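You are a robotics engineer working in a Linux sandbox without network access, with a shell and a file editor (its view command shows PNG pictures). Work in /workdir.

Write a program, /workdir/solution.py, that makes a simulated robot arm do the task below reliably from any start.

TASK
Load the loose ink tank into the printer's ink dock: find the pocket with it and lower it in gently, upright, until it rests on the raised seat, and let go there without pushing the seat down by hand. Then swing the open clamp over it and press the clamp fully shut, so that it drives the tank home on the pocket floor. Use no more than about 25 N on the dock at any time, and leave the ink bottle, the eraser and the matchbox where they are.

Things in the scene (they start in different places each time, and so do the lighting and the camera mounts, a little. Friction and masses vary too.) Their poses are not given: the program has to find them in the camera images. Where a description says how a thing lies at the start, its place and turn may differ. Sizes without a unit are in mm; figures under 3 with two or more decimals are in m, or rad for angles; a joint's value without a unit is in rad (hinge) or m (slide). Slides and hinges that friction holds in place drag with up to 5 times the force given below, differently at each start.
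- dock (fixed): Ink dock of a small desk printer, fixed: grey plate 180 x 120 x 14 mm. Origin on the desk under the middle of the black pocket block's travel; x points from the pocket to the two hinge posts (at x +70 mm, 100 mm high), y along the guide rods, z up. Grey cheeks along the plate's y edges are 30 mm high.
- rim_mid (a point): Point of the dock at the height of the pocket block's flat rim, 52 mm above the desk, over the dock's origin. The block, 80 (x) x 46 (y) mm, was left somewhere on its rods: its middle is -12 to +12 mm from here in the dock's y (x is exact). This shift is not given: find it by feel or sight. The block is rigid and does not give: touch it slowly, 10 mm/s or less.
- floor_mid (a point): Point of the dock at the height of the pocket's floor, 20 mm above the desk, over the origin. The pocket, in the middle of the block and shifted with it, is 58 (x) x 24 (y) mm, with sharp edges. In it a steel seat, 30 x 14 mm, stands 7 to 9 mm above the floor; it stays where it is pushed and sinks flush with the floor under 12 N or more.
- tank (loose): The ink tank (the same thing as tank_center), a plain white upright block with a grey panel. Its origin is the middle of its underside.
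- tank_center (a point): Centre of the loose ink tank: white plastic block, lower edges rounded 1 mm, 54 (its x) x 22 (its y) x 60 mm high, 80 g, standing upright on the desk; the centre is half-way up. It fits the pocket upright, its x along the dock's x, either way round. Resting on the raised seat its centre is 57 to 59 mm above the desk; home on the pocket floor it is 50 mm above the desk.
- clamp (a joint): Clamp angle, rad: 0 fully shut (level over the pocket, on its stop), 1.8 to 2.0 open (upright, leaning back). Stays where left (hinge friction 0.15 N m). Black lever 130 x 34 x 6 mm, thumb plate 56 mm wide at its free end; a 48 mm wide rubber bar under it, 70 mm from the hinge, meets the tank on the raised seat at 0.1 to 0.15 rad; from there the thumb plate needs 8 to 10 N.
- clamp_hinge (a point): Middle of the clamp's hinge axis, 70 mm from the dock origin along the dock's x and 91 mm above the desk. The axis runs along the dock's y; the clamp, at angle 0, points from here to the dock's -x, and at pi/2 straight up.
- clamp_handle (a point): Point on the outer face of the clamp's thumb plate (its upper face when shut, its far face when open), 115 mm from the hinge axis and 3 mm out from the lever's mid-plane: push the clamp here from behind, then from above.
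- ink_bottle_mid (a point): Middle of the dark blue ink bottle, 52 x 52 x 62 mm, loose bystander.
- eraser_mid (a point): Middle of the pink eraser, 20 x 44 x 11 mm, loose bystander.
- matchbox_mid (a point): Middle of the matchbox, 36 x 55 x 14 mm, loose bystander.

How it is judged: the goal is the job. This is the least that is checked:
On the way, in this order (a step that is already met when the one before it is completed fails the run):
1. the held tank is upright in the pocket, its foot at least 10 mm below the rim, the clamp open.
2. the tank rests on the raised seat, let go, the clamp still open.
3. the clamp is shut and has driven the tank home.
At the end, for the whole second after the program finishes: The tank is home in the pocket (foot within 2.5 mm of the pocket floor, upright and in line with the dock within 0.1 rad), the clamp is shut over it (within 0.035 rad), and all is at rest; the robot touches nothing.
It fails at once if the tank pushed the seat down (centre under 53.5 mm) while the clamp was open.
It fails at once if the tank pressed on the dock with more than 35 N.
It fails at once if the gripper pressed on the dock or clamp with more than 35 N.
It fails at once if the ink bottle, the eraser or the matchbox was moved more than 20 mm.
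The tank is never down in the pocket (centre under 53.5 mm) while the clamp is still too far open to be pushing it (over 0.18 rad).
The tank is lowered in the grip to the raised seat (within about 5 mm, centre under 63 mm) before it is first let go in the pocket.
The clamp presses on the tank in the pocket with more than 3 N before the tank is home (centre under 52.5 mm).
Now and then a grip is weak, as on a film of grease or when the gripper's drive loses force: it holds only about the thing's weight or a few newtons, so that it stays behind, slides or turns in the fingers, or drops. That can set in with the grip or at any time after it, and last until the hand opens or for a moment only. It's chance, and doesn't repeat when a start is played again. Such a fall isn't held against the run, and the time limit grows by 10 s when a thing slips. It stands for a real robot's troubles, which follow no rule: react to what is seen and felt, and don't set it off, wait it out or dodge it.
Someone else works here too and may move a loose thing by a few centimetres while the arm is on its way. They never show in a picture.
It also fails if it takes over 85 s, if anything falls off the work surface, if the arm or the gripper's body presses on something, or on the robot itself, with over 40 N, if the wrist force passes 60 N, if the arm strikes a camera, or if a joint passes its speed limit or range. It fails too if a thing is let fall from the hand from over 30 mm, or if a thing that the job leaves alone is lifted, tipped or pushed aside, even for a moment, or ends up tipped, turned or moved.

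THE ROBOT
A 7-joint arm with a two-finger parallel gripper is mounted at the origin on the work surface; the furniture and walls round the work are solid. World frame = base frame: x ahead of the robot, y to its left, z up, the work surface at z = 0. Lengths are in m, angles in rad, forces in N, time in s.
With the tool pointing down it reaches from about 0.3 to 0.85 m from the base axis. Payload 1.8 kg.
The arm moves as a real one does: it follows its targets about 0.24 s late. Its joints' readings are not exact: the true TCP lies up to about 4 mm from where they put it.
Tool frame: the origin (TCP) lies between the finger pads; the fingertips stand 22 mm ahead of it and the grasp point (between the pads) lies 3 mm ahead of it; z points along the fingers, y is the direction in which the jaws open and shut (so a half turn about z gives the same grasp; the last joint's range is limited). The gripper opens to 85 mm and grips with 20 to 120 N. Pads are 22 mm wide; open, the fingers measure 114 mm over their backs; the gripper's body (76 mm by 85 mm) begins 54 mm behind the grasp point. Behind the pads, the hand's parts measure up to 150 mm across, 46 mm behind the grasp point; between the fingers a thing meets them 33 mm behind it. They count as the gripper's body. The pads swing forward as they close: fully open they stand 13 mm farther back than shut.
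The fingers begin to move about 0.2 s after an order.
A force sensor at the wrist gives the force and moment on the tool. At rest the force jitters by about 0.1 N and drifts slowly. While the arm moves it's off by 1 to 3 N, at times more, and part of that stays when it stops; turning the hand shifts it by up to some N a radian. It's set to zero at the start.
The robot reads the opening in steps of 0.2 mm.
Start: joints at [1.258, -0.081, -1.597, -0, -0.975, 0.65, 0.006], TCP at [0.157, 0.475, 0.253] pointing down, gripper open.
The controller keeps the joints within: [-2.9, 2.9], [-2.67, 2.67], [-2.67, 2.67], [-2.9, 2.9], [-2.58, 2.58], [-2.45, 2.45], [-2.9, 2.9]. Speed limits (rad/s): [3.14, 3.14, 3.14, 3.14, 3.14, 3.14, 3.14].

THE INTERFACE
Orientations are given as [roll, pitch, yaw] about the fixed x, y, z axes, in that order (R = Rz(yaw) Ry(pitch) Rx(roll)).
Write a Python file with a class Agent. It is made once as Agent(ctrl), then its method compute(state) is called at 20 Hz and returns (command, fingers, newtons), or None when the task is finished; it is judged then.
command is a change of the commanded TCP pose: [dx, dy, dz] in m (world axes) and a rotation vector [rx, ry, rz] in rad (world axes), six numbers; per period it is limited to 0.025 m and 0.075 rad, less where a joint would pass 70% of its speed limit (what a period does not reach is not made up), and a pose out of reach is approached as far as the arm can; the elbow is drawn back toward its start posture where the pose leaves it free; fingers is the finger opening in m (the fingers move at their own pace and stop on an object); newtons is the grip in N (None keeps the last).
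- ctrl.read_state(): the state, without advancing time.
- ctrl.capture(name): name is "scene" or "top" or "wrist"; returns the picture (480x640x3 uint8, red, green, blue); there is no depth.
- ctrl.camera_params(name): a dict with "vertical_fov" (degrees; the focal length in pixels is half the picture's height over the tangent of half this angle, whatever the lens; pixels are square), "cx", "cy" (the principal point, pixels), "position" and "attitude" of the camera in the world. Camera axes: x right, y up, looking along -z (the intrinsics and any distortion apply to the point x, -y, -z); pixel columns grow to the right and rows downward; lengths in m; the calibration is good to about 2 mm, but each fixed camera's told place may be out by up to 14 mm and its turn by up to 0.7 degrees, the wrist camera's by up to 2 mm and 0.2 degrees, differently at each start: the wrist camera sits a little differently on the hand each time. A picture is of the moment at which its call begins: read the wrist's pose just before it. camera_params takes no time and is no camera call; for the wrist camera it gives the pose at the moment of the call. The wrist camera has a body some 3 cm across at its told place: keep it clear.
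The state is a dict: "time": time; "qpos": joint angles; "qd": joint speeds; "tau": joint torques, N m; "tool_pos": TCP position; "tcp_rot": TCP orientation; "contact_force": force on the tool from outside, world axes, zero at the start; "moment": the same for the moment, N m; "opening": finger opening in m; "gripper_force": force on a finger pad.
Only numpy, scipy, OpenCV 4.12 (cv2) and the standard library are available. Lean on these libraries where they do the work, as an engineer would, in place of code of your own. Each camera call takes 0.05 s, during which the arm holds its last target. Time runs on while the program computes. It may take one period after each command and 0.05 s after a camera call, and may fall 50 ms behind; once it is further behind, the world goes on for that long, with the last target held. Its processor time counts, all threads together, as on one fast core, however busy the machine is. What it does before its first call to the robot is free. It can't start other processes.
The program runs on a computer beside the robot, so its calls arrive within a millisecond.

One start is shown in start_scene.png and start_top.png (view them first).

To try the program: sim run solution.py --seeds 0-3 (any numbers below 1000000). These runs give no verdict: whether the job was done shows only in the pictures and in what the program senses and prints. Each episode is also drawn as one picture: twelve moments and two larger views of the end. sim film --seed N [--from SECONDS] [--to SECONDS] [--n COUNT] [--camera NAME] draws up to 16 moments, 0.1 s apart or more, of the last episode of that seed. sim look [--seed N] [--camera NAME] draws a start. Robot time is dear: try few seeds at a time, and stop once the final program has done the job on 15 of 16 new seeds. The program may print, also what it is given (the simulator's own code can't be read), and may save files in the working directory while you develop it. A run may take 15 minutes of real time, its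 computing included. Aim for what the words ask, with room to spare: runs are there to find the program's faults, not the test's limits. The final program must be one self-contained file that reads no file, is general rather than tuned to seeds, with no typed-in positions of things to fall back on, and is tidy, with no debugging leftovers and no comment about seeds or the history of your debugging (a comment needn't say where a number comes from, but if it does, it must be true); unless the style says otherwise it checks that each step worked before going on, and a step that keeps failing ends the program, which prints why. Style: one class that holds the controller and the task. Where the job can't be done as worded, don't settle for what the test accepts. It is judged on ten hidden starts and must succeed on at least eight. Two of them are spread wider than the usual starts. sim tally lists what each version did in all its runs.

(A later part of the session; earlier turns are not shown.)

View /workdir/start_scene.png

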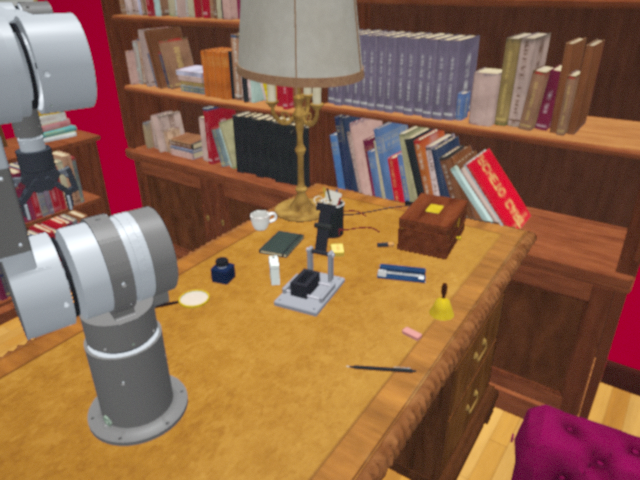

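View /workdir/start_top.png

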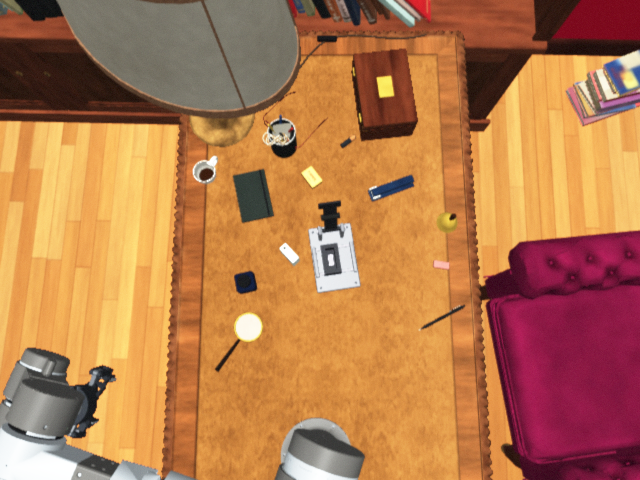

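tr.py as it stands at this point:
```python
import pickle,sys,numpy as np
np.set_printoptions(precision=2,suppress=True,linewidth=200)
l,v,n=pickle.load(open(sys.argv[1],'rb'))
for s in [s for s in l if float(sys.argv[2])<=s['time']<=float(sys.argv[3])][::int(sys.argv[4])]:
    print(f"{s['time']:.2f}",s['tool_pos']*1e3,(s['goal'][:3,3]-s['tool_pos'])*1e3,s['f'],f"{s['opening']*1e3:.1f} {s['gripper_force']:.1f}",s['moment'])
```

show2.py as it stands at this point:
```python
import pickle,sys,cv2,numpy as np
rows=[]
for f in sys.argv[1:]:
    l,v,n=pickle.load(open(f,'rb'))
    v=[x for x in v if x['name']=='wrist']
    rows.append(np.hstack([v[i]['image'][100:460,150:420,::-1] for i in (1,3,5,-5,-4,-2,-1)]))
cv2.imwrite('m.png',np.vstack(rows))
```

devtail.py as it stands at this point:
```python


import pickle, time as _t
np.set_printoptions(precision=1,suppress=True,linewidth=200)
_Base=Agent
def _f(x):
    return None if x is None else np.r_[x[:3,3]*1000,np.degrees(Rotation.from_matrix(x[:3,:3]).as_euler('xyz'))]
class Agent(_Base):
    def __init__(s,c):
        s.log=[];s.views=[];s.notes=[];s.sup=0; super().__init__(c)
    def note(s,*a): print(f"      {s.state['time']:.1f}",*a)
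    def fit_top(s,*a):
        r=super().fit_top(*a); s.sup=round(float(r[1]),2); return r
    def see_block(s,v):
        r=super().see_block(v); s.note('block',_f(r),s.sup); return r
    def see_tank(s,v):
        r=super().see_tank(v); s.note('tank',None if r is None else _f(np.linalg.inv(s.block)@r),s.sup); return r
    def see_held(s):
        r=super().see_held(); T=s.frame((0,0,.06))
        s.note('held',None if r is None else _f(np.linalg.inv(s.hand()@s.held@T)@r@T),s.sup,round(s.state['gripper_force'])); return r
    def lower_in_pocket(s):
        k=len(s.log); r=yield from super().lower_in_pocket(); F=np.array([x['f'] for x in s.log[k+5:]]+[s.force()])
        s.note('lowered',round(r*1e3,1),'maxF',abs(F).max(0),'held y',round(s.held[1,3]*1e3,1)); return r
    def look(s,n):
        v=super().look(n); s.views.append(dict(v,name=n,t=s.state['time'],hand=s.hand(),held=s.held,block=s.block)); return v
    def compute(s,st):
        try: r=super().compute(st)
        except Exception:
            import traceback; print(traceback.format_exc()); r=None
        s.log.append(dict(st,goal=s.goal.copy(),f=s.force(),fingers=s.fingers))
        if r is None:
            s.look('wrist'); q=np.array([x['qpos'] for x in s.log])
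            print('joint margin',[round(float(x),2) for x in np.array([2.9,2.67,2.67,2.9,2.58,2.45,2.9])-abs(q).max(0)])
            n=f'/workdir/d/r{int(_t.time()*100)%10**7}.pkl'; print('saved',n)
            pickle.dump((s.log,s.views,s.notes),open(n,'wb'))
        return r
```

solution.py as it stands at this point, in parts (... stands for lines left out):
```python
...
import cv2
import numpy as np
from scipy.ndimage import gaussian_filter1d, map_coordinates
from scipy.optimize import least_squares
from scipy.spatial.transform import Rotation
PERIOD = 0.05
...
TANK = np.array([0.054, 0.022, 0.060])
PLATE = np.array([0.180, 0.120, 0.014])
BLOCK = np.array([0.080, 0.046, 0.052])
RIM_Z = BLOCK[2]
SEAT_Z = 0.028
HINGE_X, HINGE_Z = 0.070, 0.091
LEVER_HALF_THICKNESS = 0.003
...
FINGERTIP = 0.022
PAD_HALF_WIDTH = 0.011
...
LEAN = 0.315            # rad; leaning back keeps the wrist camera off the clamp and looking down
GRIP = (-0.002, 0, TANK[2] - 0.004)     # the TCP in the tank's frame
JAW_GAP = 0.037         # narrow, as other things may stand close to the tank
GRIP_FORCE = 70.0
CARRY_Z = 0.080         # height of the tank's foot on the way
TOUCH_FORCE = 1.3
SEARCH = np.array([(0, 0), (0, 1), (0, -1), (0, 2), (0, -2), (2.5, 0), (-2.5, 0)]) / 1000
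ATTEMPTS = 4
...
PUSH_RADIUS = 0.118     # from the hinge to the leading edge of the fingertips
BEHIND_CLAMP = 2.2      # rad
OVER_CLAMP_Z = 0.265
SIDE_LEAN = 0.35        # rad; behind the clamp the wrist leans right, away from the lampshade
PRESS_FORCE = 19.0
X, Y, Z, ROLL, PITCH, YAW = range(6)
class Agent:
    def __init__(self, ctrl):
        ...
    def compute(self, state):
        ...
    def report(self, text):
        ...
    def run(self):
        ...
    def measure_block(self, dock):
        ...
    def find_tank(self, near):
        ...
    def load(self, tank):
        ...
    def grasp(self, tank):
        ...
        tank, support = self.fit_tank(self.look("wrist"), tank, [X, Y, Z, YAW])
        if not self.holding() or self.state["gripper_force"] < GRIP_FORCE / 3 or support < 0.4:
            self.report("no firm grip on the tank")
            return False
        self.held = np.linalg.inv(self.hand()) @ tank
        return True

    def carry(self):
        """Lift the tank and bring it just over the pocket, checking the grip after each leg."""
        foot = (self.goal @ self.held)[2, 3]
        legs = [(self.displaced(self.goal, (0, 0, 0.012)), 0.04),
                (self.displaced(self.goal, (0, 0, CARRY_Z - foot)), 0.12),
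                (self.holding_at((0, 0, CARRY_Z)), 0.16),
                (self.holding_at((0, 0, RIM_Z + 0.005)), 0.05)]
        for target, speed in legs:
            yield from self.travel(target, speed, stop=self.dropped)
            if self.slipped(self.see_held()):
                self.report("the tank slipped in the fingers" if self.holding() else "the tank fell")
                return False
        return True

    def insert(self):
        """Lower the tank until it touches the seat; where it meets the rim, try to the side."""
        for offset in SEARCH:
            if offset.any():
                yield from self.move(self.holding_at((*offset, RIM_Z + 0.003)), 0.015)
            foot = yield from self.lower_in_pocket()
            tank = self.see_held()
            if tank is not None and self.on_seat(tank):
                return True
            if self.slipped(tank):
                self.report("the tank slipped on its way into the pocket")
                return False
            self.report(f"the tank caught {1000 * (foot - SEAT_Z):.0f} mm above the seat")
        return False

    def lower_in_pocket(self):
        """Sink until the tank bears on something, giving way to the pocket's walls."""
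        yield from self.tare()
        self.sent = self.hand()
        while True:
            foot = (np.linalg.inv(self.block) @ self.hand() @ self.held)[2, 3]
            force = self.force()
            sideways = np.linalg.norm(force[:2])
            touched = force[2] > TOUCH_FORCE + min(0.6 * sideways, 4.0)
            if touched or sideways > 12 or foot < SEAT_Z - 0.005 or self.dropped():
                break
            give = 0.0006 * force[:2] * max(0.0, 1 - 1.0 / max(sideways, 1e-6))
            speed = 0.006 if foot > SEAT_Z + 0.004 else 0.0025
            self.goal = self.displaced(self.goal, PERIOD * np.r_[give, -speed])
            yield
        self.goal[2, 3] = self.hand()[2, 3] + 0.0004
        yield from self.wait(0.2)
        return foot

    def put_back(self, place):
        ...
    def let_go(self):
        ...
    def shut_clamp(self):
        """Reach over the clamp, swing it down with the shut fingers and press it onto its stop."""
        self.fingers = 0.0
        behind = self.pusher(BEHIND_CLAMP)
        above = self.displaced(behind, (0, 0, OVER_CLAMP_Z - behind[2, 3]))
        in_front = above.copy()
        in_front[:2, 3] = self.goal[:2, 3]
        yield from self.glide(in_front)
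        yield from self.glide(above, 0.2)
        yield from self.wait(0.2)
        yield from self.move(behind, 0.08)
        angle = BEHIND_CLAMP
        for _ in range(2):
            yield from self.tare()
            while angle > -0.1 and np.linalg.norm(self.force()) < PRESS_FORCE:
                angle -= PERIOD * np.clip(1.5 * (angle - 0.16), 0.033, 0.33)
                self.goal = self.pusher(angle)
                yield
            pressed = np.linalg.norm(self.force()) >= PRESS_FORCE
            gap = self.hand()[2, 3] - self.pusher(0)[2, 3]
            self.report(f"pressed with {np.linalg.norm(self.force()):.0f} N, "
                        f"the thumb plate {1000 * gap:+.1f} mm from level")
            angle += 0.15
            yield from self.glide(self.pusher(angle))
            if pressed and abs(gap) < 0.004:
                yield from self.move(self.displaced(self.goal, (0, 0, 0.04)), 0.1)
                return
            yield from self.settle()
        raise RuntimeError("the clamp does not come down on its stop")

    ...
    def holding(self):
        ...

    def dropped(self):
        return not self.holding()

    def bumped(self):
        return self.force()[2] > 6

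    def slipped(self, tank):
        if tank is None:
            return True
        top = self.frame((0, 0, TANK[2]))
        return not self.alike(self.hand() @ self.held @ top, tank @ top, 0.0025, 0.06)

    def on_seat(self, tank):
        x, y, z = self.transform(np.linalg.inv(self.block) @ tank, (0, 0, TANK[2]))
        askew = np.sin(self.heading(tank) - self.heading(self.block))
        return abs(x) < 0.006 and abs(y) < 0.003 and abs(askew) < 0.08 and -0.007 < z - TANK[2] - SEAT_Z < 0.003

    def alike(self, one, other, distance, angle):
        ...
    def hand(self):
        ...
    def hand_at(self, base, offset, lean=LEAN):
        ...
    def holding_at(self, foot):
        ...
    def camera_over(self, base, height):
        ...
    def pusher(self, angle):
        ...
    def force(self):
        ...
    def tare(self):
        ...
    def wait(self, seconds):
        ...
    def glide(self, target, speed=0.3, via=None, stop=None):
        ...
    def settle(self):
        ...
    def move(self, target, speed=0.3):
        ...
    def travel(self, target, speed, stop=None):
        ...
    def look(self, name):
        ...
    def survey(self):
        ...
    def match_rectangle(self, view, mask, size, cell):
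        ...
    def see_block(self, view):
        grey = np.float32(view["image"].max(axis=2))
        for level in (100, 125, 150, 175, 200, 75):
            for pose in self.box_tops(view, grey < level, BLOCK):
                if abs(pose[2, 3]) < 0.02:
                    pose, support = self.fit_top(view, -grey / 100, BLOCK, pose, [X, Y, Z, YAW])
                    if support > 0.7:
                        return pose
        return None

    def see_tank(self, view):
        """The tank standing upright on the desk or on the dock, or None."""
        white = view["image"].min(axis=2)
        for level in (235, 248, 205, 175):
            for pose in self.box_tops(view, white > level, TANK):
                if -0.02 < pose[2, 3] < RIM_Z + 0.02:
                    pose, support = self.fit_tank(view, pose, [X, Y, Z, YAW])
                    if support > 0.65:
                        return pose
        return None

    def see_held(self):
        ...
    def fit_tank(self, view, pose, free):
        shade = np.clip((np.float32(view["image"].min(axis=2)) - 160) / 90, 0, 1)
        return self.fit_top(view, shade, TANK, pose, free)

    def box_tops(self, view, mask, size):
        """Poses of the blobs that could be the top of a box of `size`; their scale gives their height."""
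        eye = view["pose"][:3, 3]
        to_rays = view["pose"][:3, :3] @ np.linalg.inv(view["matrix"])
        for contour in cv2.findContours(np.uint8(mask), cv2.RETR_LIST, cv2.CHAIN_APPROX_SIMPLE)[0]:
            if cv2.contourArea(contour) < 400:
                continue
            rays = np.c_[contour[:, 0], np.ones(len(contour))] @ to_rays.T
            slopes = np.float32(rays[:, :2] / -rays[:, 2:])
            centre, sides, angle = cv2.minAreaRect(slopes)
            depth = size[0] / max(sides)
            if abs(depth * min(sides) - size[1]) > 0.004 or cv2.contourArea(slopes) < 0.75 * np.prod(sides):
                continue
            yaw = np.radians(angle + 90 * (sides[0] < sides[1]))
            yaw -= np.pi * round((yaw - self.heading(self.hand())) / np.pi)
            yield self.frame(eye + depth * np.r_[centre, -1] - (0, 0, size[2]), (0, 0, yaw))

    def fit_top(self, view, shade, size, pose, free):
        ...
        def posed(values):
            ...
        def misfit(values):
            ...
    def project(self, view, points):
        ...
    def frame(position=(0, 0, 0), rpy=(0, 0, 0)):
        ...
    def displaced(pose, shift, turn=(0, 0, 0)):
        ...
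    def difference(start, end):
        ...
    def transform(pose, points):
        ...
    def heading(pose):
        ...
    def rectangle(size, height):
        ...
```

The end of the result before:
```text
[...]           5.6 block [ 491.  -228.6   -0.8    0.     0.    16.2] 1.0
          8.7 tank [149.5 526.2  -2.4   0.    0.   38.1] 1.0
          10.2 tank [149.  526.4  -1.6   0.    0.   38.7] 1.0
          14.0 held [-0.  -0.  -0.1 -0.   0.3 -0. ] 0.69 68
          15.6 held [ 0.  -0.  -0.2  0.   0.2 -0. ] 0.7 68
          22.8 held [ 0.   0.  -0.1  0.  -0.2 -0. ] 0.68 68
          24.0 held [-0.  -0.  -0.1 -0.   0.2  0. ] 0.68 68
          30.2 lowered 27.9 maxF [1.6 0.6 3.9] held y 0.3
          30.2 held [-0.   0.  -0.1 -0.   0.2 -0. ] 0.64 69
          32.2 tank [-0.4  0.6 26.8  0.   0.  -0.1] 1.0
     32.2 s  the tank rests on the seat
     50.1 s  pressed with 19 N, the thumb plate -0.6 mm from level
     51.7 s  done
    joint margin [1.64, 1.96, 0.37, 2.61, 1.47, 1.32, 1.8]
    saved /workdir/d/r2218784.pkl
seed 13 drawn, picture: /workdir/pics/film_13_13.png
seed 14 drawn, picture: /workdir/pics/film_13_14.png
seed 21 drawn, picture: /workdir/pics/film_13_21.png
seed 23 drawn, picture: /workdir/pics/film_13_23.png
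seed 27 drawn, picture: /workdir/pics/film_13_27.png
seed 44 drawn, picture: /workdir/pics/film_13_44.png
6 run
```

```bash
cd /workdir; python3 tr.py d/r2216155.pkl 14.2 16.5 1; python3 tr.py d/r2216155.pkl 19 24 3; python3 show2.py d/r2216155.pkl d/r2214740.pkl d/r2218616.pkl d/r2218784.pkl;  python3 -c "
import pickle,cv2,numpy as np
a=pickle.load(open('d/r2214740.pkl','rb'))[1];b=pickle.load(open('d/r2216155.pkl','rb'))[1]
cv2.imwrite('m2.png',np.hstack([a[1]['image'],b[3]['image'],b[4]['image']])[...,::-1])"; sim film --seed 14 --from 28.5 --to 35 --n 6 --camera top
```

View /workdir/m2.png

View /workdir/m.png

```text
14.24 [491.26 101.87 133.84] [0.16 0.59 1.25] [ 0.12 -0.19 -1.39] 20.9 68.4 [ 0.21  0.17 -0.13]
14.29 [491.28 101.88 133.95] [0.31 0.1  1.15] [ 0.13 -0.2  -1.36] 20.9 68.4 [ 0.21  0.19 -0.14]
14.39 [491.34 101.91 134.1 ] [ 0.77 -1.32  0.99] [ 0.11 -0.05 -1.31] 20.9 68.4 [ 0.19  0.19 -0.13]
14.44 [491.36 101.92 134.15] [ 1.59 -3.66  0.94] [ 0.12  0.01 -1.23] 20.9 68.4 [ 0.2   0.18 -0.13]
14.49 [491.32 101.98 134.22] [ 2.78 -6.89  0.86] [ 0.02 -0.05 -1.42] 20.9 68.4 [ 0.2   0.18 -0.16]
14.54 [491.3  102.17 134.48] [  4.26 -11.09   0.6 ] [ 0.1   0.08 -1.75] 20.9 68.4 [ 0.2   0.18 -0.16]
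14.59 [491.51 102.24 135.09] [  5.77 -15.91  -0.03] [ 0.12  0.6  -1.61] 20.9 68.4 [ 0.27  0.23 -0.14]
14.64 [492.68 101.1  136.2 ] [  6.58 -20.18  -1.15] [-0.33  0.01 -1.38] 20.9 68.4 [ 0.23  0.25 -0.14]
14.69 [494.84  99.25 137.58] [  6.59 -24.32  -2.54] [ 0.02  0.69 -1.04] 20.9 68.4 [ 0.24  0.15 -0.11]
14.74 [496.19  96.46 138.25] [  7.59 -27.99  -3.22] [-0.05  0.95 -0.23] 20.9 68.4 [ 0.24  0.16 -0.13]
14.79 [496.87  92.51 138.01] [  9.39 -30.86  -2.99] [-0.32  0.47 -0.96] 20.9 68.4 [ 0.24  0.22 -0.13]
14.84 [497.58  87.81 137.58] [ 11.25 -33.22  -2.59] [-0.52 -0.12 -0.85] 20.9 68.4 [ 0.2   0.23 -0.13]
14.89 [498.89  82.71 137.36] [ 12.55 -35.3   -2.38] [-1.09  0.09 -1.69] 20.9 68.4 [ 0.19  0.23 -0.14]
14.94 [500.97  77.36 137.35] [ 13.09 -37.13  -2.38] [-0.36  0.09 -0.84] 20.9 68.4 [ 0.2   0.22 -0.12]
14.99 [503.23  71.55 137.41] [ 13.39 -38.39  -2.45] [-0.33  0.31 -1.77] 20.9 68.4 [ 0.18  0.21 -0.13]
15.04 [505.5   65.29 137.39] [ 13.61 -38.94  -2.45] [-0.41 -0.12 -1.19] 20.9 68.4 [ 0.15  0.22 -0.13]
15.09 [507.76  58.72 137.31] [ 13.69 -38.84  -2.39] [-1.81 -0.3  -1.27] 20.9 68.4 [ 0.16  0.24 -0.12]
15.14 [510.08  52.   137.21] [ 13.55 -38.1   -2.3 ] [-0.77  0.33 -0.73] 20.9 68.4 [ 0.14  0.24 -0.12]
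15.19 [512.45  45.22 137.13] [ 13.16 -36.74  -2.23] [-1.85 -0.78 -1.37] 20.9 68.4 [ 0.13  0.25 -0.1 ]
15.24 [514.8   38.51 137.06] [ 12.53 -34.77  -2.17] [-1.72 -0.08 -0.45] 20.9 68.4 [ 0.1   0.24 -0.12]
15.29 [517.09  31.94 137.  ] [ 11.7  -32.21  -2.12] [-0.88 -0.47 -0.71] 20.9 68.4 [ 0.1   0.25 -0.11]
15.34 [519.27  25.65 136.94] [ 10.67 -29.1   -2.06] [-1.61 -0.12  0.01] 20.9 68.4 [ 0.09  0.24 -0.12]
15.39 [521.32  19.72 136.81] [  9.47 -25.49  -1.94] [-1.26  0.58 -0.38] 20.9 68.4 [ 0.08  0.25 -0.1 ]
15.44 [522.82  14.23 136.36] [  8.48 -21.4   -1.49] [-1.69 -0.11 -0.94] 20.9 68.4 [ 0.06  0.25 -0.12]
15.49 [523.76   9.3  135.9 ] [  7.71 -16.94  -1.04] [-1.94 -0.21 -1.75] 20.9 68.4 [ 0.06  0.27 -0.12]
15.54 [524.79   5.08 135.79] [  6.68 -12.72  -0.92] [-2.09 -0.47 -1.19] 20.9 68.4 [ 0.04  0.26 -0.1 ]
15.59 [525.77   1.61 135.79] [ 5.7  -9.25 -0.92] [-1.75 -0.54 -0.89] 20.9 68.4 [ 0.01  0.25 -0.11]
15.64 [526.36  -1.05 135.67] [ 5.11 -6.58 -0.8 ] [-1.95 -1.04 -1.52] 20.9 68.4 [ 0.03  0.27 -0.1 ]
15.69 [526.68  -2.96 135.55] [ 4.79 -4.67 -0.68] [-1.4  -0.77 -1.01] 20.9 68.4 [ 0.02  0.28 -0.11]
15.74 [527.07  -4.27 135.58] [ 4.4  -3.37 -0.71] [-2.14 -0.51 -1.16] 20.9 68.4 [ 0.05  0.3  -0.09]
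15.79 [527.96  -5.1  135.67] [ 3.51 -2.54 -0.8 ] [-1.85 -0.19 -0.83] 20.9 68.4 [ 0.05  0.3  -0.09]
15.84 [529.    -5.72 135.53] [ 2.47 -1.92 -0.66] [-1.86 -0.19 -0.64] 20.9 68.4 [ 0.05  0.25 -0.1 ]
15.89 [529.38  -6.23 135.03] [ 2.08 -1.41 -0.16] [-1.98 -0.3  -1.04] 21.7 14.6 [ 0.05  0.27 -0.09]
15.94 [529.54  -6.63 134.51] [ 1.93 -1.01  0.36] [-2.29 -0.23 -1.07] 21.9 9.3 [ 0.04  0.28 -0.1 ]
15.99 [529.86  -6.96 134.23] [ 1.61 -0.68  0.64] [-2.08 -0.16 -0.9 ] 21.9 7.9 [ 0.04  0.27 -0.08]
16.04 [530.04  -7.2  134.01] [ 1.43 -0.44  0.86] [-2.07 -0.29 -0.98] 20.6 73.1 [ 0.04  0.3  -0.08]
16.09 [530.49  -7.43 134.12] [ 0.98 -0.21  0.75] [-2.07 -0.36 -1.1 ] 20.6 73.1 [ 0.03  0.28 -0.09]
16.14 [530.89  -7.58 134.25] [ 0.58 -0.06  0.61] [-1.83 -0.47 -0.99] 20.6 73.1 [ 0.06  0.27 -0.09]
16.19 [531.08  -7.7  134.26] [0.38 0.06 0.61] [-2.03 -0.27 -1.12] 20.6 73.1 [ 0.03  0.27 -0.09]
16.24 [531.15  -7.8  134.19] [0.32 0.16 0.68] [-2.23 -0.38 -1.17] 20.6 73.1 [ 0.04  0.28 -0.09]
16.29 [531.27  -7.87 134.2 ] [0.19 0.23 0.67] [-2.3  -0.27 -1.14] 20.6 73.1 [ 0.04  0.28 -0.09]
16.34 [531.46  -7.93 134.28] [0.   0.29 0.59] [-2.16 -0.28 -1.15] 20.6 73.1 [ 0.04  0.28 -0.09]
16.39 [531.64  -7.96 134.36] [-0.17  0.33  0.51] [-2.13 -0.21 -0.97] 20.6 73.1 [ 0.07  0.28 -0.09]
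16.44 [531.75  -7.99 134.38] [-0.28  0.35  1.05] [-2.07 -0.23 -0.95] 20.6 73.1 [ 0.04  0.28 -0.09]
19.04 [491.42 102.04 135.04] [-0.    0.42 -4.46] [ 0.2  -0.31 -1.05] 20.6 73.3 [ 0.19  0.18 -0.12]
19.19 [491.15 101.7  133.79] [  0.27   0.76 -11.11] [-0.13 -0.01 -0.81] 20.6 73.3 [ 0.19  0.22 -0.16]
19.34 [492.75 102.24 130.48] [ -1.33   0.22 -18.18] [0.21 0.17 0.17] 20.6 73.3 [ 0.19  0.14 -0.13]
19.49 [491.74 102.04 120.25] [ -0.32   0.42 -19.64] [-0.2  -0.42 -0.52] 20.6 73.3 [ 0.2   0.2  -0.13]
19.64 [491.55 102.04 109.13] [ -0.13   0.42 -20.2 ] [ 0.19 -0.19 -0.58] 20.6 73.3 [ 0.21  0.19 -0.13]
19.79 [491.46 102.04  97.58] [ -0.04   0.41 -19.02] [ 0.16  0.25 -0.54] 20.6 73.3 [ 0.21  0.19 -0.15]
19.94 [491.42 102.05  86.47] [  0.     0.41 -15.81] [ 0.09  0.47 -0.96] 20.6 73.3 [ 0.22  0.2  -0.15]
20.09 [491.38 102.06  76.95] [  0.04   0.4  -10.83] [-0.4  -0.32 -0.89] 20.6 73.3 [ 0.2   0.19 -0.12]
20.24 [491.36 102.06  70.04] [ 0.06  0.39 -4.81] [ 0.11  0.04 -1.07] 20.6 73.3 [ 0.21  0.19 -0.12]
20.39 [491.39 102.08  66.44] [ 0.03  0.38 -1.21] [-0.01 -0.25 -1.26] 20.6 73.3 [ 0.19  0.2  -0.13]
20.54 [491.61 102.19  65.33] [-0.19  0.27 -0.1 ] [ 0.19 -0.06 -1.04] 20.6 73.3 [ 0.2   0.19 -0.14]
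20.69 [491.58 102.16  64.87] [-0.16  0.29  0.36] [ 0.   -0.14 -0.91] 20.6 73.3 [ 0.2   0.19 -0.12]
20.84 [491.55 102.15  64.65] [-0.13  0.3   0.58] [ 0.08 -0.15 -1.05] 20.6 73.3 [ 0.19  0.2  -0.14]
20.99 [491.57 102.18  64.55] [-0.15  0.27 -0.12] [0.02 0.05 0.02] 20.6 73.3 [ 0.21  0.19 -0.12]
21.14 [491.64 102.19  64.31] [-0.22  0.27 -1.08] [0.01 0.06 0.06] 20.6 73.3 [ 0.21  0.18 -0.14]
21.29 [491.27 101.95  63.28] [ 0.15  0.51 -1.25] [ 0.31  0.36 -0.08] 20.6 73.3 [ 0.2   0.22 -0.14]
21.44 [491.34 102.03  62.09] [ 0.08  0.43 -1.26] [0.09 0.12 0.02] 20.6 73.3 [ 0.2   0.19 -0.12]
21.59 [491.38 102.02  60.99] [ 0.04  0.43 -1.36] [-0.04  0.09 -0.08] 20.6 73.3 [ 0.19  0.21 -0.13]
21.74 [491.41 102.04  59.81] [ 0.01  0.42 -1.38] [-0.14 -0.1   0.04] 20.6 73.3 [ 0.21  0.19 -0.13]
21.89 [491.56 102.08  59.31] [-0.14  0.37  0.  ] [-1.88  0.76  4.88] 20.6 74.1 [ 0.14  0.42 -0.2 ]
22.04 [491.58 102.11  59.26] [-0.16  0.34  0.05] [-4.26  1.83 10.47] 20.6 74.8 [ 0.03  0.59 -0.27]
22.19 [491.41 102.04  58.02] [0.01 0.41 1.29] [-0.41 -0.23  0.74] 33.8 0.0 [ 0.16  0.21 -0.14]
22.34 [491.71 102.26  58.12] [-0.29  0.2   1.19] [-0.03  0.22  0.9 ] 37.0 0.0 [ 0.17  0.17 -0.12]
22.49 [491.88 102.34  58.3 ] [-0.46  0.12  4.03] [-0.06  0.31  1.09] 37.0 0.0 [ 0.18  0.15 -0.13]
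22.64 [491.89 102.32  58.3 ] [-0.47  0.14 12.27] [-0.01  0.11  0.91] 37.0 0.0 [ 0.17  0.14 -0.14]
22.79 [489.28 100.17  60.26] [ 2.14  2.29 21.55] [-0.2   0.19  0.19] 37.0 0.0 [ 0.18  0.15 -0.15]
22.94 [490.13 100.53  70.49] [ 1.29  1.93 22.58] [-0.05  0.16  0.41] 37.0 0.0 [ 0.16  0.14 -0.13]
23.09 [491.52 101.56  82.98] [-0.1   0.9  18.32] [0.38 0.66 0.65] 37.0 0.0 [ 0.17  0.13 -0.12]
23.24 [491.74 101.85  93.19] [-0.32  0.61 11.12] [-0.46  0.12  0.7 ] 37.0 0.0 [ 0.16  0.12 -0.13]
23.39 [491.77 101.97  99.76] [-0.35  0.49  4.56] [0.03 0.25 0.37] 37.0 0.0 [ 0.16  0.15 -0.13]
23.54 [491.39 101.86 102.06] [0.03 0.6  2.25] [-0.09  0.07  0.9 ] 37.0 0.0 [ 0.16  0.15 -0.12]
23.69 [491.25 101.82 102.81] [0.17 0.63 1.51] [-0.08 -0.03  0.7 ] 37.0 0.0 [ 0.15  0.16 -0.12]
23.84 [491.31 101.86 103.19] [-0.31  1.46  1.95] [-0.2   0.02  0.74] 37.0 0.0 [ 0.16  0.13 -0.13]
23.99 [490.99 102.11 103.56] [-5.77 13.09 12.97] [ 0.2  -0.22  0.41] 37.0 0.0 [ 0.14  0.13 -0.15]
picture: /workdir/pics/part_1_14.png
```

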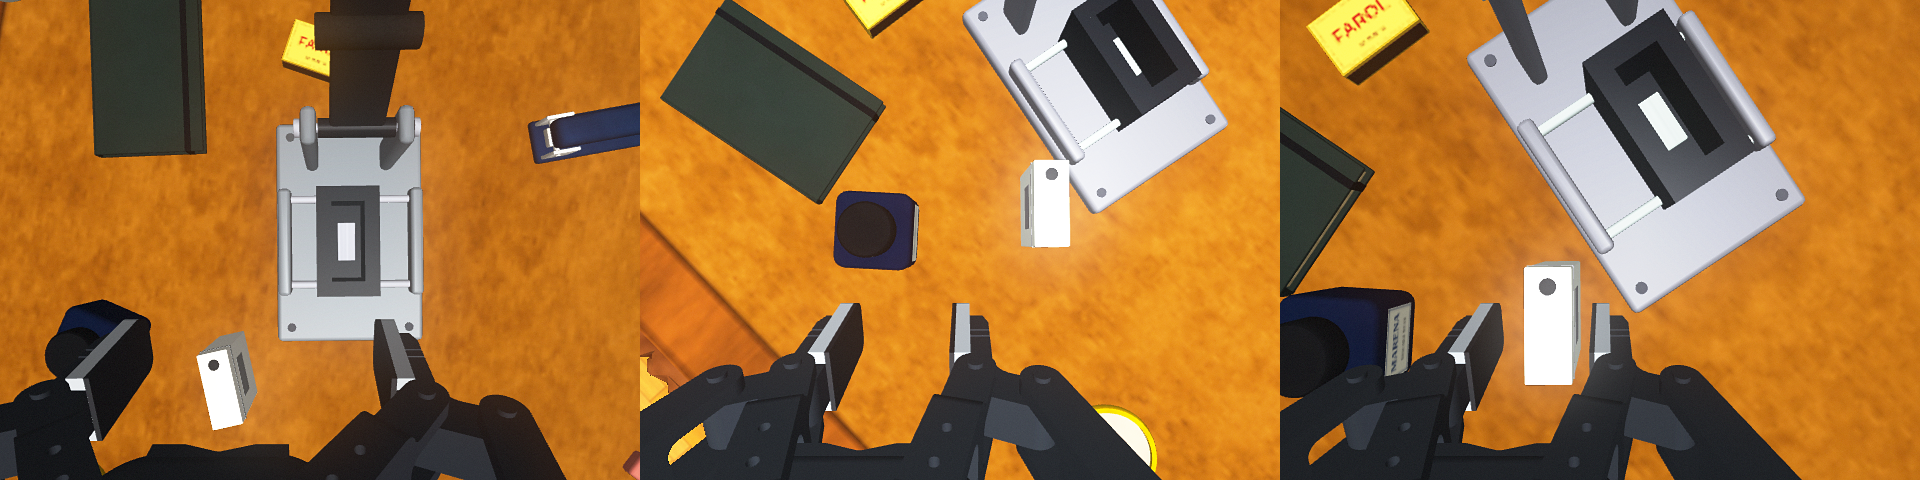

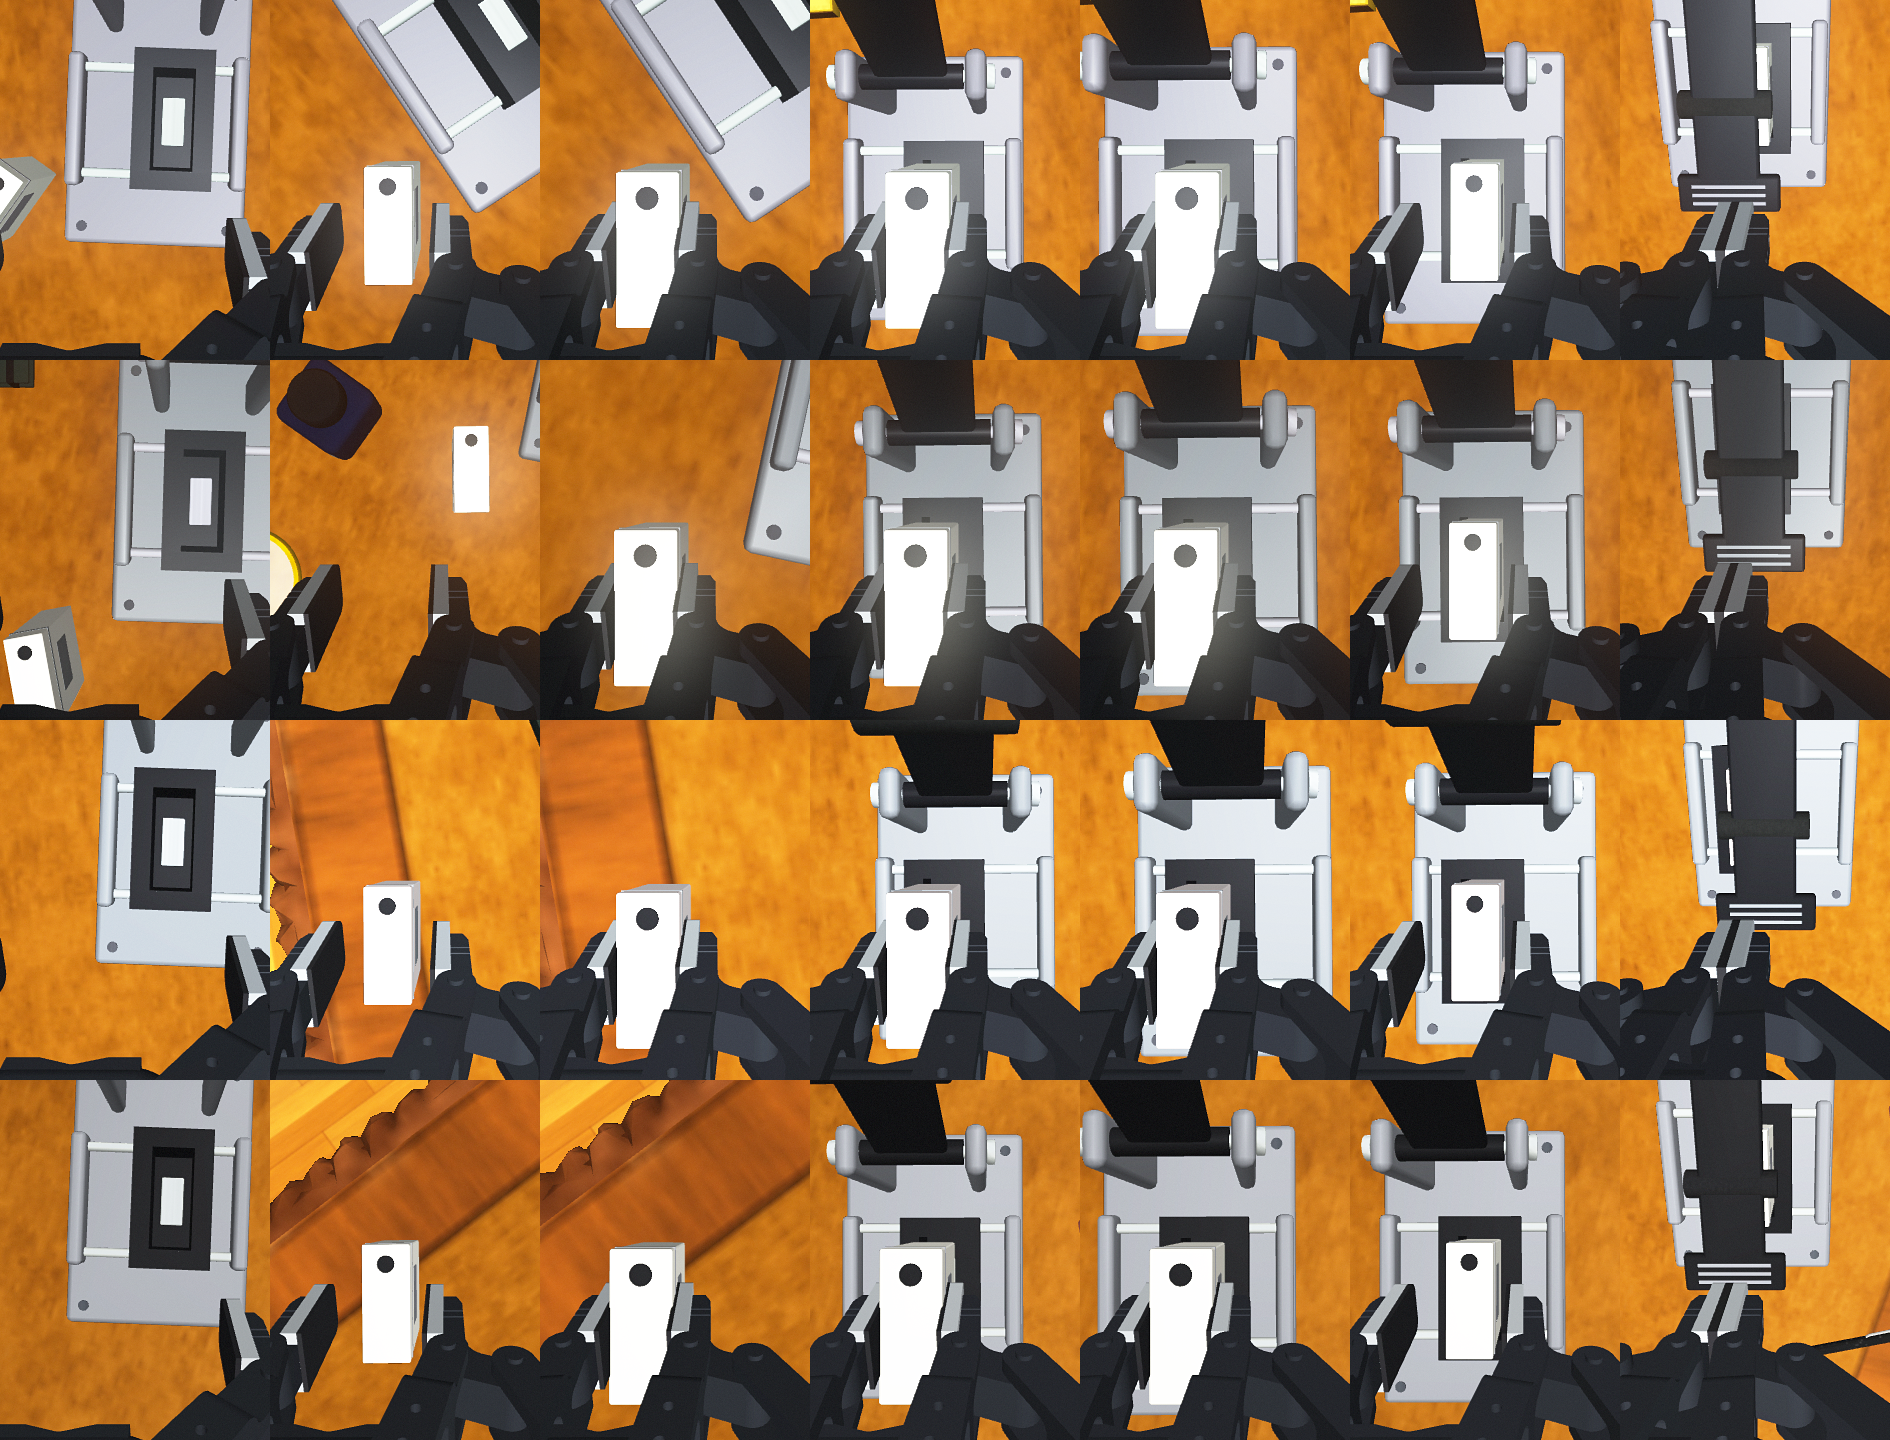

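```bash
cd /workdir; cat > t4.py <<'E'
import pickle,numpy as np,cv2,solution as S
from scipy.spatial.transform import Rotation as R
v=pickle.load(open('d/r2214740.pkl','rb'))[1][1]
a=S.Agent.__new__(S.Agent); a.hand=lambda:v['hand']
g=np.float32(v['image'].max(2))
for l in (75,100,125,150):
    print(l,[p[:3,3] for p in a.box_tops(v,g<l,S.BLOCK)])
    for c in cv2.findContours(np.uint8(g<l),cv2.RETR_LIST,cv2.CHAIN_APPROX_SIMPLE)[0]:
        if cv2.contourArea(c)>400 and cv2.pointPolygonTest(c,(348,240),0)>0: print(cv2.minAreaRect(c),cv2.contourArea(c))
cv2.imwrite('m.png',cv2.resize(np.hstack([np.uint8(g<l)[150:330,270:430]*255 for l in (100,125,150)]+[np.uint8(g)[150:330,270:430]]),None,fx=3,fy=3,interpolation=0))
E
python3 t4.py
```

View /workdir/m.png

View /workdir/pics/part_1_14.png

```text
75 []
100 []
((345.8849792480469, 241.12460327148438), (40.36772537231445, 19.744211196899414), 87.70938873291016) 743.0
((347.5, 236.0), (100.0, 63.0), 90.0) 5413.5
125 []
((345.5, 241.5), (39.0, 19.0), 90.0) 710.5
((351.20733642578125, 240.43820190429688), (110.03471374511719, 70.25691223144531), 89.04515838623047) 6807.0
150 []
((346.0, 241.5), (39.0, 18.0), 90.0) 695.5
((348.0, 230.0), (212.0, 144.0), 90.0) 7706.0
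```

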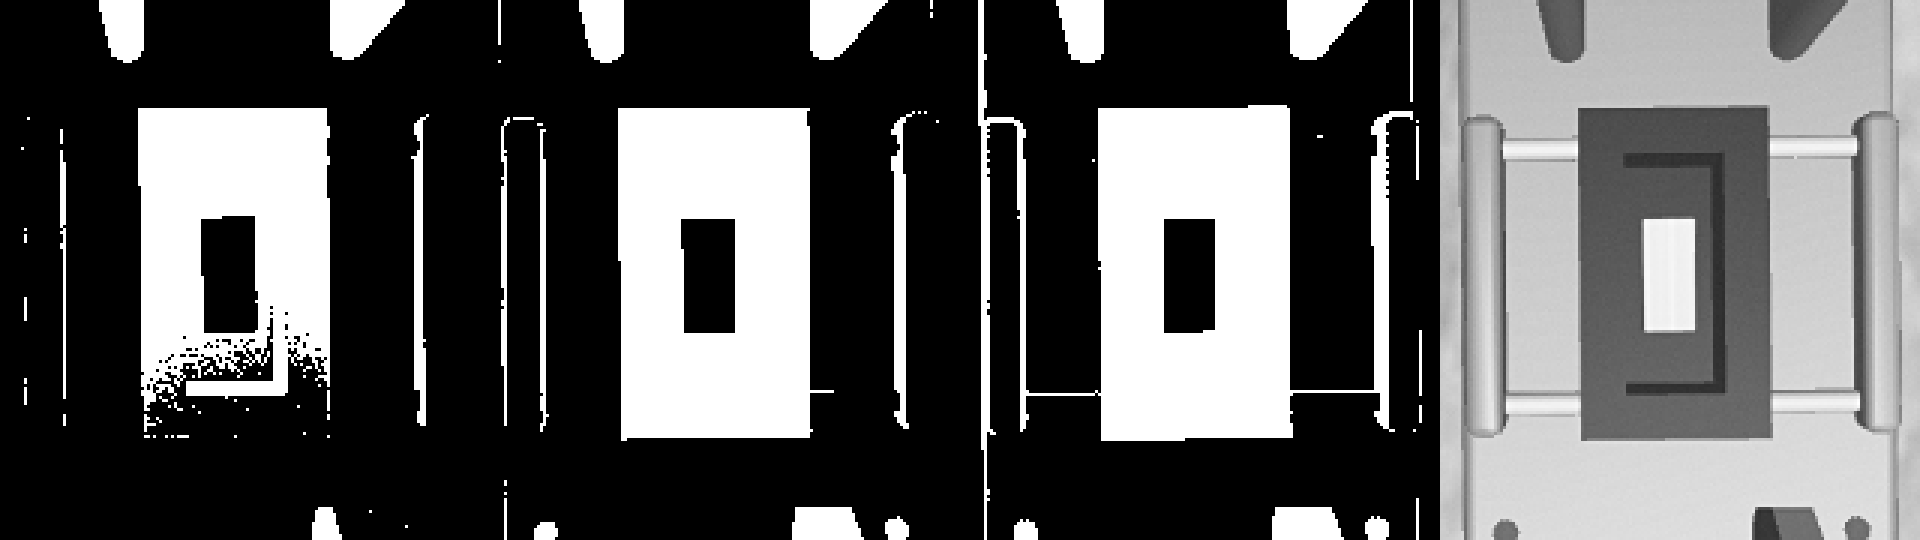

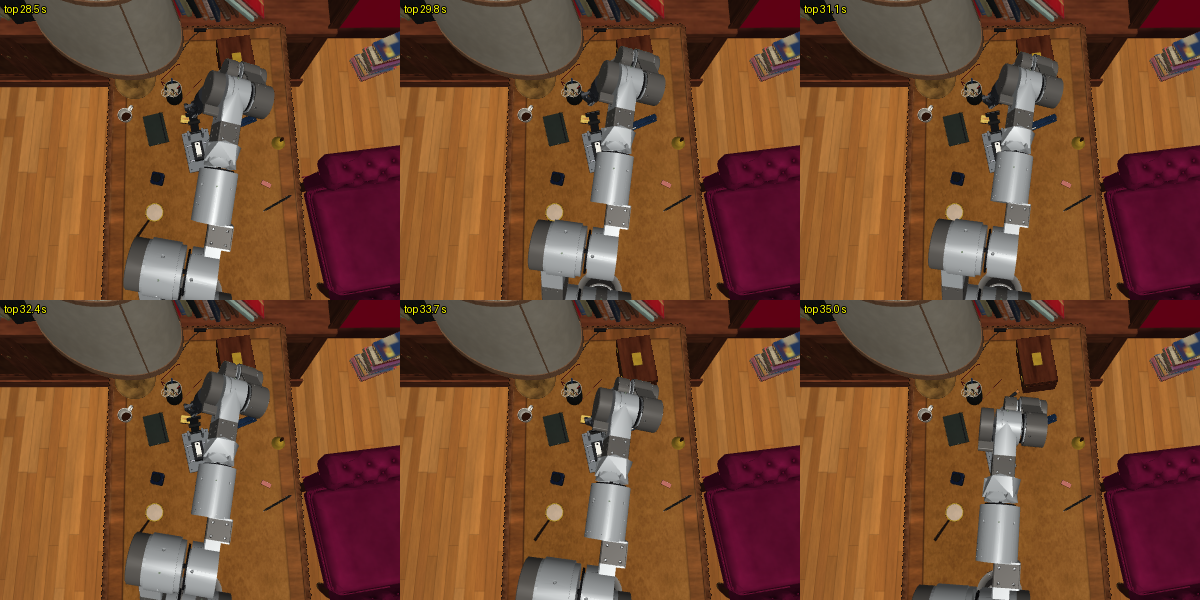

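```bash
cd /workdir; python3 - <<'E'
s=open('solution.py').read()
def rep(a,b):
    global s
    assert s.count(a)==1,a
    s=s.replace(a,b)
rep('''        for contour in cv2.findContours(np.uint8(mask), cv2.RETR_LIST''','''        blobs = cv2.morphologyEx(np.uint8(mask), cv2.MORPH_OPEN, np.ones((5, 5), np.uint8))
        for contour in cv2.findContours(blobs, cv2.RETR_LIST''')
rep("for level in (100, 125, 150, 175, 200, 75):","for level in range(60, 220, 15):")
rep("for level in (235, 248, 205, 175):","for level in (235, 248, 215, 195, 175, 155):")
rep('''        shade = np.clip((np.float32(view["image"].min(axis=2)) - 160) / 90, 0, 1)
''','''        """Fit the tank's top, whose white is set off from its own grey sides."""
        white = np.float32(view["image"].min(axis=2))
        spots = self.project(view, self.transform(pose, self.rectangle(TANK / 3, TANK[2])))
        level = map_coordinates(white, spots.T[::-1], order=0, mode="nearest").max()
        shade = np.clip((white / max(level, 150) - 0.63) / 0.35, 0, 1)
''')
a=s.index("    def carry(self):"); b=s.index("    def lower_in_pocket")
s=s[:a]+'''    def carry(self):
        """Lift the tank and bring it just over the pocket, checking the grip after each leg."""
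        desk = (self.goal @ self.held)[2, 3]
        start = self.goal
        for lift, speed in ((0.012, 0.04), (CARRY_Z - desk, 0.12)):
            yield from self.travel(self.displaced(start, (0, 0, lift)), speed, stop=self.dropped)
            if self.slipped(self.see_held()):
                return False
        for height, speed in ((CARRY_Z, 0.16), (RIM_Z + 0.005, 0.05)):
            yield from self.travel(self.holding_at((0, 0, height)), speed, stop=self.dropped)
            if not self.follow_slip(self.see_held()):
                return False
        return True

    def insert(self):
        """Lower the tank until it touches the seat; where it meets the rim, try to the side."""
        for offset in SEARCH:
            if offset.any():
                yield from self.move(self.holding_at((*offset, RIM_Z + 0.003)), 0.015)
            yield from self.lower_in_pocket()
            tank = self.see_held()
            if tank is not None and self.on_seat(tank):
                return True
            if not self.follow_slip(tank):
                return False
            self.report(f"the tank caught {1000 * (self.foot_height() - SEAT_Z):.0f} mm above the seat")
        return False

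'''+s[b:]
rep('''            foot = (np.linalg.inv(self.block) @ self.hand() @ self.held)[2, 3]
            force = self.force()
''','''            foot, force = self.foot_height(), self.force()
''')
rep('''        yield from self.wait(0.2)
        return foot
''','''        yield from self.wait(0.2)
''')
a=s.index("    def slipped(self"); b=s.index("    def on_seat")
s=s[:a]+'''    def foot_height(self):
        return (np.linalg.inv(self.block) @ self.hand() @ self.held)[2, 3]

    def slip(self, tank):
        """How far the tank's top has shifted, and how it has turned, since it was gripped."""
        top = self.frame((0, 0, TANK[2]))
        return self.difference(self.hand() @ self.held @ top, tank @ top)

    def slipped(self, tank):
        if tank is None:
            self.report("the tank is out of place in the fingers" if self.holding() else "the tank fell")
            return True
        shift, turn = map(np.linalg.norm, self.slip(tank))
        if shift < 0.002 and turn < 0.06:
            return False
        self.report(f"the tank slipped {1000 * shift:.0f} mm and turned {turn:.2f} rad in the fingers")
        return True

    def follow_slip(self, tank):
        """Over the dock, go on with a tank that has slid but is still upright. False if it is not."""
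        if not self.slipped(tank):
            return True
        if tank is None:
            return False
        shift, turn = self.slip(tank)
        if np.linalg.norm(turn) > 0.04 or shift[2] > 0.002:
            return False
        self.held = np.linalg.inv(self.hand()) @ self.displaced(self.hand() @ self.held, shift)
        return True

'''+s[b:]
open('solution.py','w').write(s)
t=open('devtail.py').read()
t=t.replace("round(r*1e3,1)","round(s.foot_height()*1e3,1)")
open('devtail.py','w').write(t)
E
cat > inj_drop.py <<'E'

_Dev=Agent
ATTEMPTS=5
class Agent(_Dev):
    """lets the tank go in mid-carry at growing shares of the way"""
    n=0; until=-1; armed=True
    def shut_clamp(s):
        return; yield
    def grasp(s,t):
        s.armed=True; s.y0=(np.linalg.inv(s.block)@t)[1,3]
        return (yield from super().grasp(t))
    def compute(s,st):
        r=super().compute(st)
        if r is None: return r
        if s.held is not None and s.armed and s.holding() and s.fingers==0:
            p=(np.linalg.inv(s.block)@s.hand()@s.held)[:3,3]
            if p[2]>.074 and (p[1]<s.y0-.07 and p[1]>.12 or (s.n>=1 and abs(p[1])<.003)):
                s.armed=False; s.n+=1; s.until=st['time']+.3; s.note('INJECT drop',p*1e3)
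        if st['time']<s.until: r=(r[0],.024,r[2])
        return r
E
cat > inj_rim.py <<'E'

_Dev=Agent
class Agent(_Dev):
    def shut_clamp(s):
        return; yield
    def measure_block(s,d):
        yield from super().measure_block(d)
        s.block=s.block@s.frame((0,0.0024,0))
E
cat solution.py devtail.py inj_drop.py > dev.py; sim run dev.py --seeds 44,3; cat solution.py devtail.py inj_rim.py > dev2.py; sim run dev2.py --seeds 5
```

```text
seed 44: ran (56.1 s, 0.1 s of it while the program computed)
  peaks (forces smoothed over 0.04 s; joint_speed as a share of its limit): {'wrist_N': 6.23, 'joint_speed': 0.42}
  printed:
          4.2 block [ 490.9 -229.2   -0.5    0.     0.    16.2] 1.0
          5.6 block [ 491.  -228.6   -0.8    0.     0.    16.2] 1.0
          8.8 tank [149.6 526.2  -2.4   0.    0.   38. ] 1.0
          10.2 tank [149.2 526.4  -1.6   0.    0.   38.7] 1.0
          14.0 held [-0.   0.  -0.1  0.   0.3  0. ] 0.69 68
          15.6 held [ 0.   0.  -0.2  0.   0.2  0. ] 0.7 68
          18.6 INJECT drop [ 60.4 453.7  80.9]
          20.1 held None 0.7 0
     20.1 s  the tank fell
          23.4 tank [-10.5 373.7  16.9   0.    0.   74.8] 0.78
          25.6 tank [ -8.9 375.8  13.1   0.    0.   74.6] 0.76
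     28.4 s  no firm grip on the tank
          31.9 tank [-12.1 370.8  16.6   0.    0.   74.6] 0.72
          33.2 tank [ -8.3 375.4  13.9   0.    0.   74.3] 0.87
     33.2 s  the tank is not where it was
          34.0 tank [ -8.  375.9  13.3   0.    0.   74.2] 0.78
     36.6 s  no firm grip on the tank
          39.9 tank [-14.1 371.2  17.    0.    0.   74.3] 0.72
          41.2 tank [ -7.8 375.2  13.6   0.    0.   74.8] 0.83
     41.2 s  the tank is not where it was
          42.1 tank [ -7.5 375.5  12.6   0.    0.   74.5] 0.76
     44.8 s  no firm grip on the tank
          48.0 tank [-10.7 370.4  16.6   0.    0.   74.5] 0.72
          49.5 tank [ -7.3 374.6  12.4   0.    0.   74.3] 0.77
     49.5 s  the tank is not where it was
          50.1 tank [ -6.7 375.1  12.6   0.    0.   74.2] 0.76
     52.8 s  no firm grip on the tank
     54.8 s  giving up: the tank is not on the seat after 5 attempts
    joint margin [1.64, 1.9, 0.37, 2.57, 1.47, 1.8, 1.12]
    saved /workdir/d/r2229586.pkl
seed 3: ran (30.14 s, 0.09 s of it while the program computed)
  peaks (forces smoothed over 0.04 s; joint_speed as a share of its limit): {'wrist_N': 2.6, 'joint_speed': 0.57}; upsets: ['tank was moved 25 mm at 1.3 s']
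  printed:
          4.1 block [ 412.6 -111.3   -0.8    0.     0.     2.9] 1.0
          5.4 block [ 412.7 -110.9   -0.7    0.     0.     3. ] 1.0
          7.6 tank [ 41.  347.   -1.7   0.    0.   -6.5] 1.0
          9.0 tank [ 40.2 347.1  -2.3   0.    0.   -6.6] 1.0
          12.8 held [-0.   0.  -0.2 -0.   0.5 -0. ] 0.73 68
          14.5 held [-0.  -0.  -0.2 -0.   0.4 -0. ] 0.73 68
          16.8 INJECT drop [ 12.  272.5  80.6]
          18.3 held None 0.73 0
     18.3 s  the tank fell
          21.5 tank [-0.8 58.1 -4.3  0.   0.  -0. ] 0.78
          23.6 tank None 0.78
     23.6 s  the tank is not where it was
          25.9 tank [-14.   68.5  34.2   0.    0.    0.2] 0.94
          28.3 tank None 0.94
     28.3 s  the tank is not where it was
     28.8 s  giving up: no upright tank is to be seen
    joint margin [1.64, 1.69, 0.3, 2.64, 1.24, 1.8, 1.95]
    saved /workdir/d/r2227662.pkl
seed 3 drawn, picture: /workdir/pics/film_15_3.png
seed 44 drawn, picture: /workdir/pics/film_15_44.png
2 run
seed 5: ran (41.06 s, 0.56 s of it while the program computed)
  peaks (forces smoothed over 0.04 s; joint_speed as a share of its limit): {'wrist_N': 9.17, 'joint_speed': 0.33}
  printed:
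          3.7 block [ 447.6 -112.2   -2.1    0.     0.    -7.4] 1.0
          5.0 block [ 447.6 -111.7   -2.     0.     0.    -7.4] 1.0
          6.8 tank [ 0.9 50.2 -4.8  0.   0.   0. ] 0.75
          8.7 tank [ 23.1 157.8  -1.5   0.    0.   10.1] 0.93
      8.7 s  the tank is not where it was
          10.3 tank [ 24.  157.5  -1.    0.    0.   10. ] 1.0
          14.0 held [-0.   0.  -0.1  0.   0.4 -0. ] 0.7 68
          15.6 held [ 0.   0.  -0.1 -0.   0.4  0. ] 0.7 68
          18.3 held [ 0.  -0.  -0.3  0.   0.6  0. ] 0.65 68
          19.6 held [ 0.  -0.  -0.4 -0.  -0.7  0. ] 0.4 68
          21.4 lowered 50.8 maxF [1.6 0.4 3.9] held y 2.1
          21.4 held [ 0.   0.  -0.1 -0.   1.2 -0. ] 0.4 69
     21.4 s  the tank caught 23 mm above the seat
          24.1 lowered 50.8 maxF [2.1 0.4 5.1] held y 2.1
          24.1 held [ 0.1  0.  -0.2  0.   0.7  0. ] 0.4 69
     24.1 s  the tank caught 23 mm above the seat
          27.0 lowered 49.7 maxF [0.9 1.9 2.7] held y 2.1
          27.0 held [ 0.   0.  -0.5  0.  -0.7  0. ] 0.4 68
     27.0 s  the tank caught 22 mm above the seat
          29.7 lowered 50.8 maxF [4.1 0.8 9.6] held y 2.1
          29.7 held [ 0.1  0.  -0.2  0.   0.7 -0. ] 0.4 70
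     29.7 s  the tank caught 23 mm above the seat
          37.6 lowered 26.8 maxF [1.5 0.4 3.7] held y 2.1
          37.6 held [ 0.1 -0.  -0.1 -0.   0.8  0. ] 0.4 69
          39.7 tank [ 0.3 -1.6 27.1  0.   0.  -0.3] 1.0
     39.7 s  the tank rests on the seat
     39.7 s  done
    joint margin [1.64, 1.96, 0.37, 2.82, 1.47, 1.8, 2.64]
    saved /workdir/d/r2233370.pkl
seed 5 drawn, picture: /workdir/pics/film_16_5.png
1 run
```

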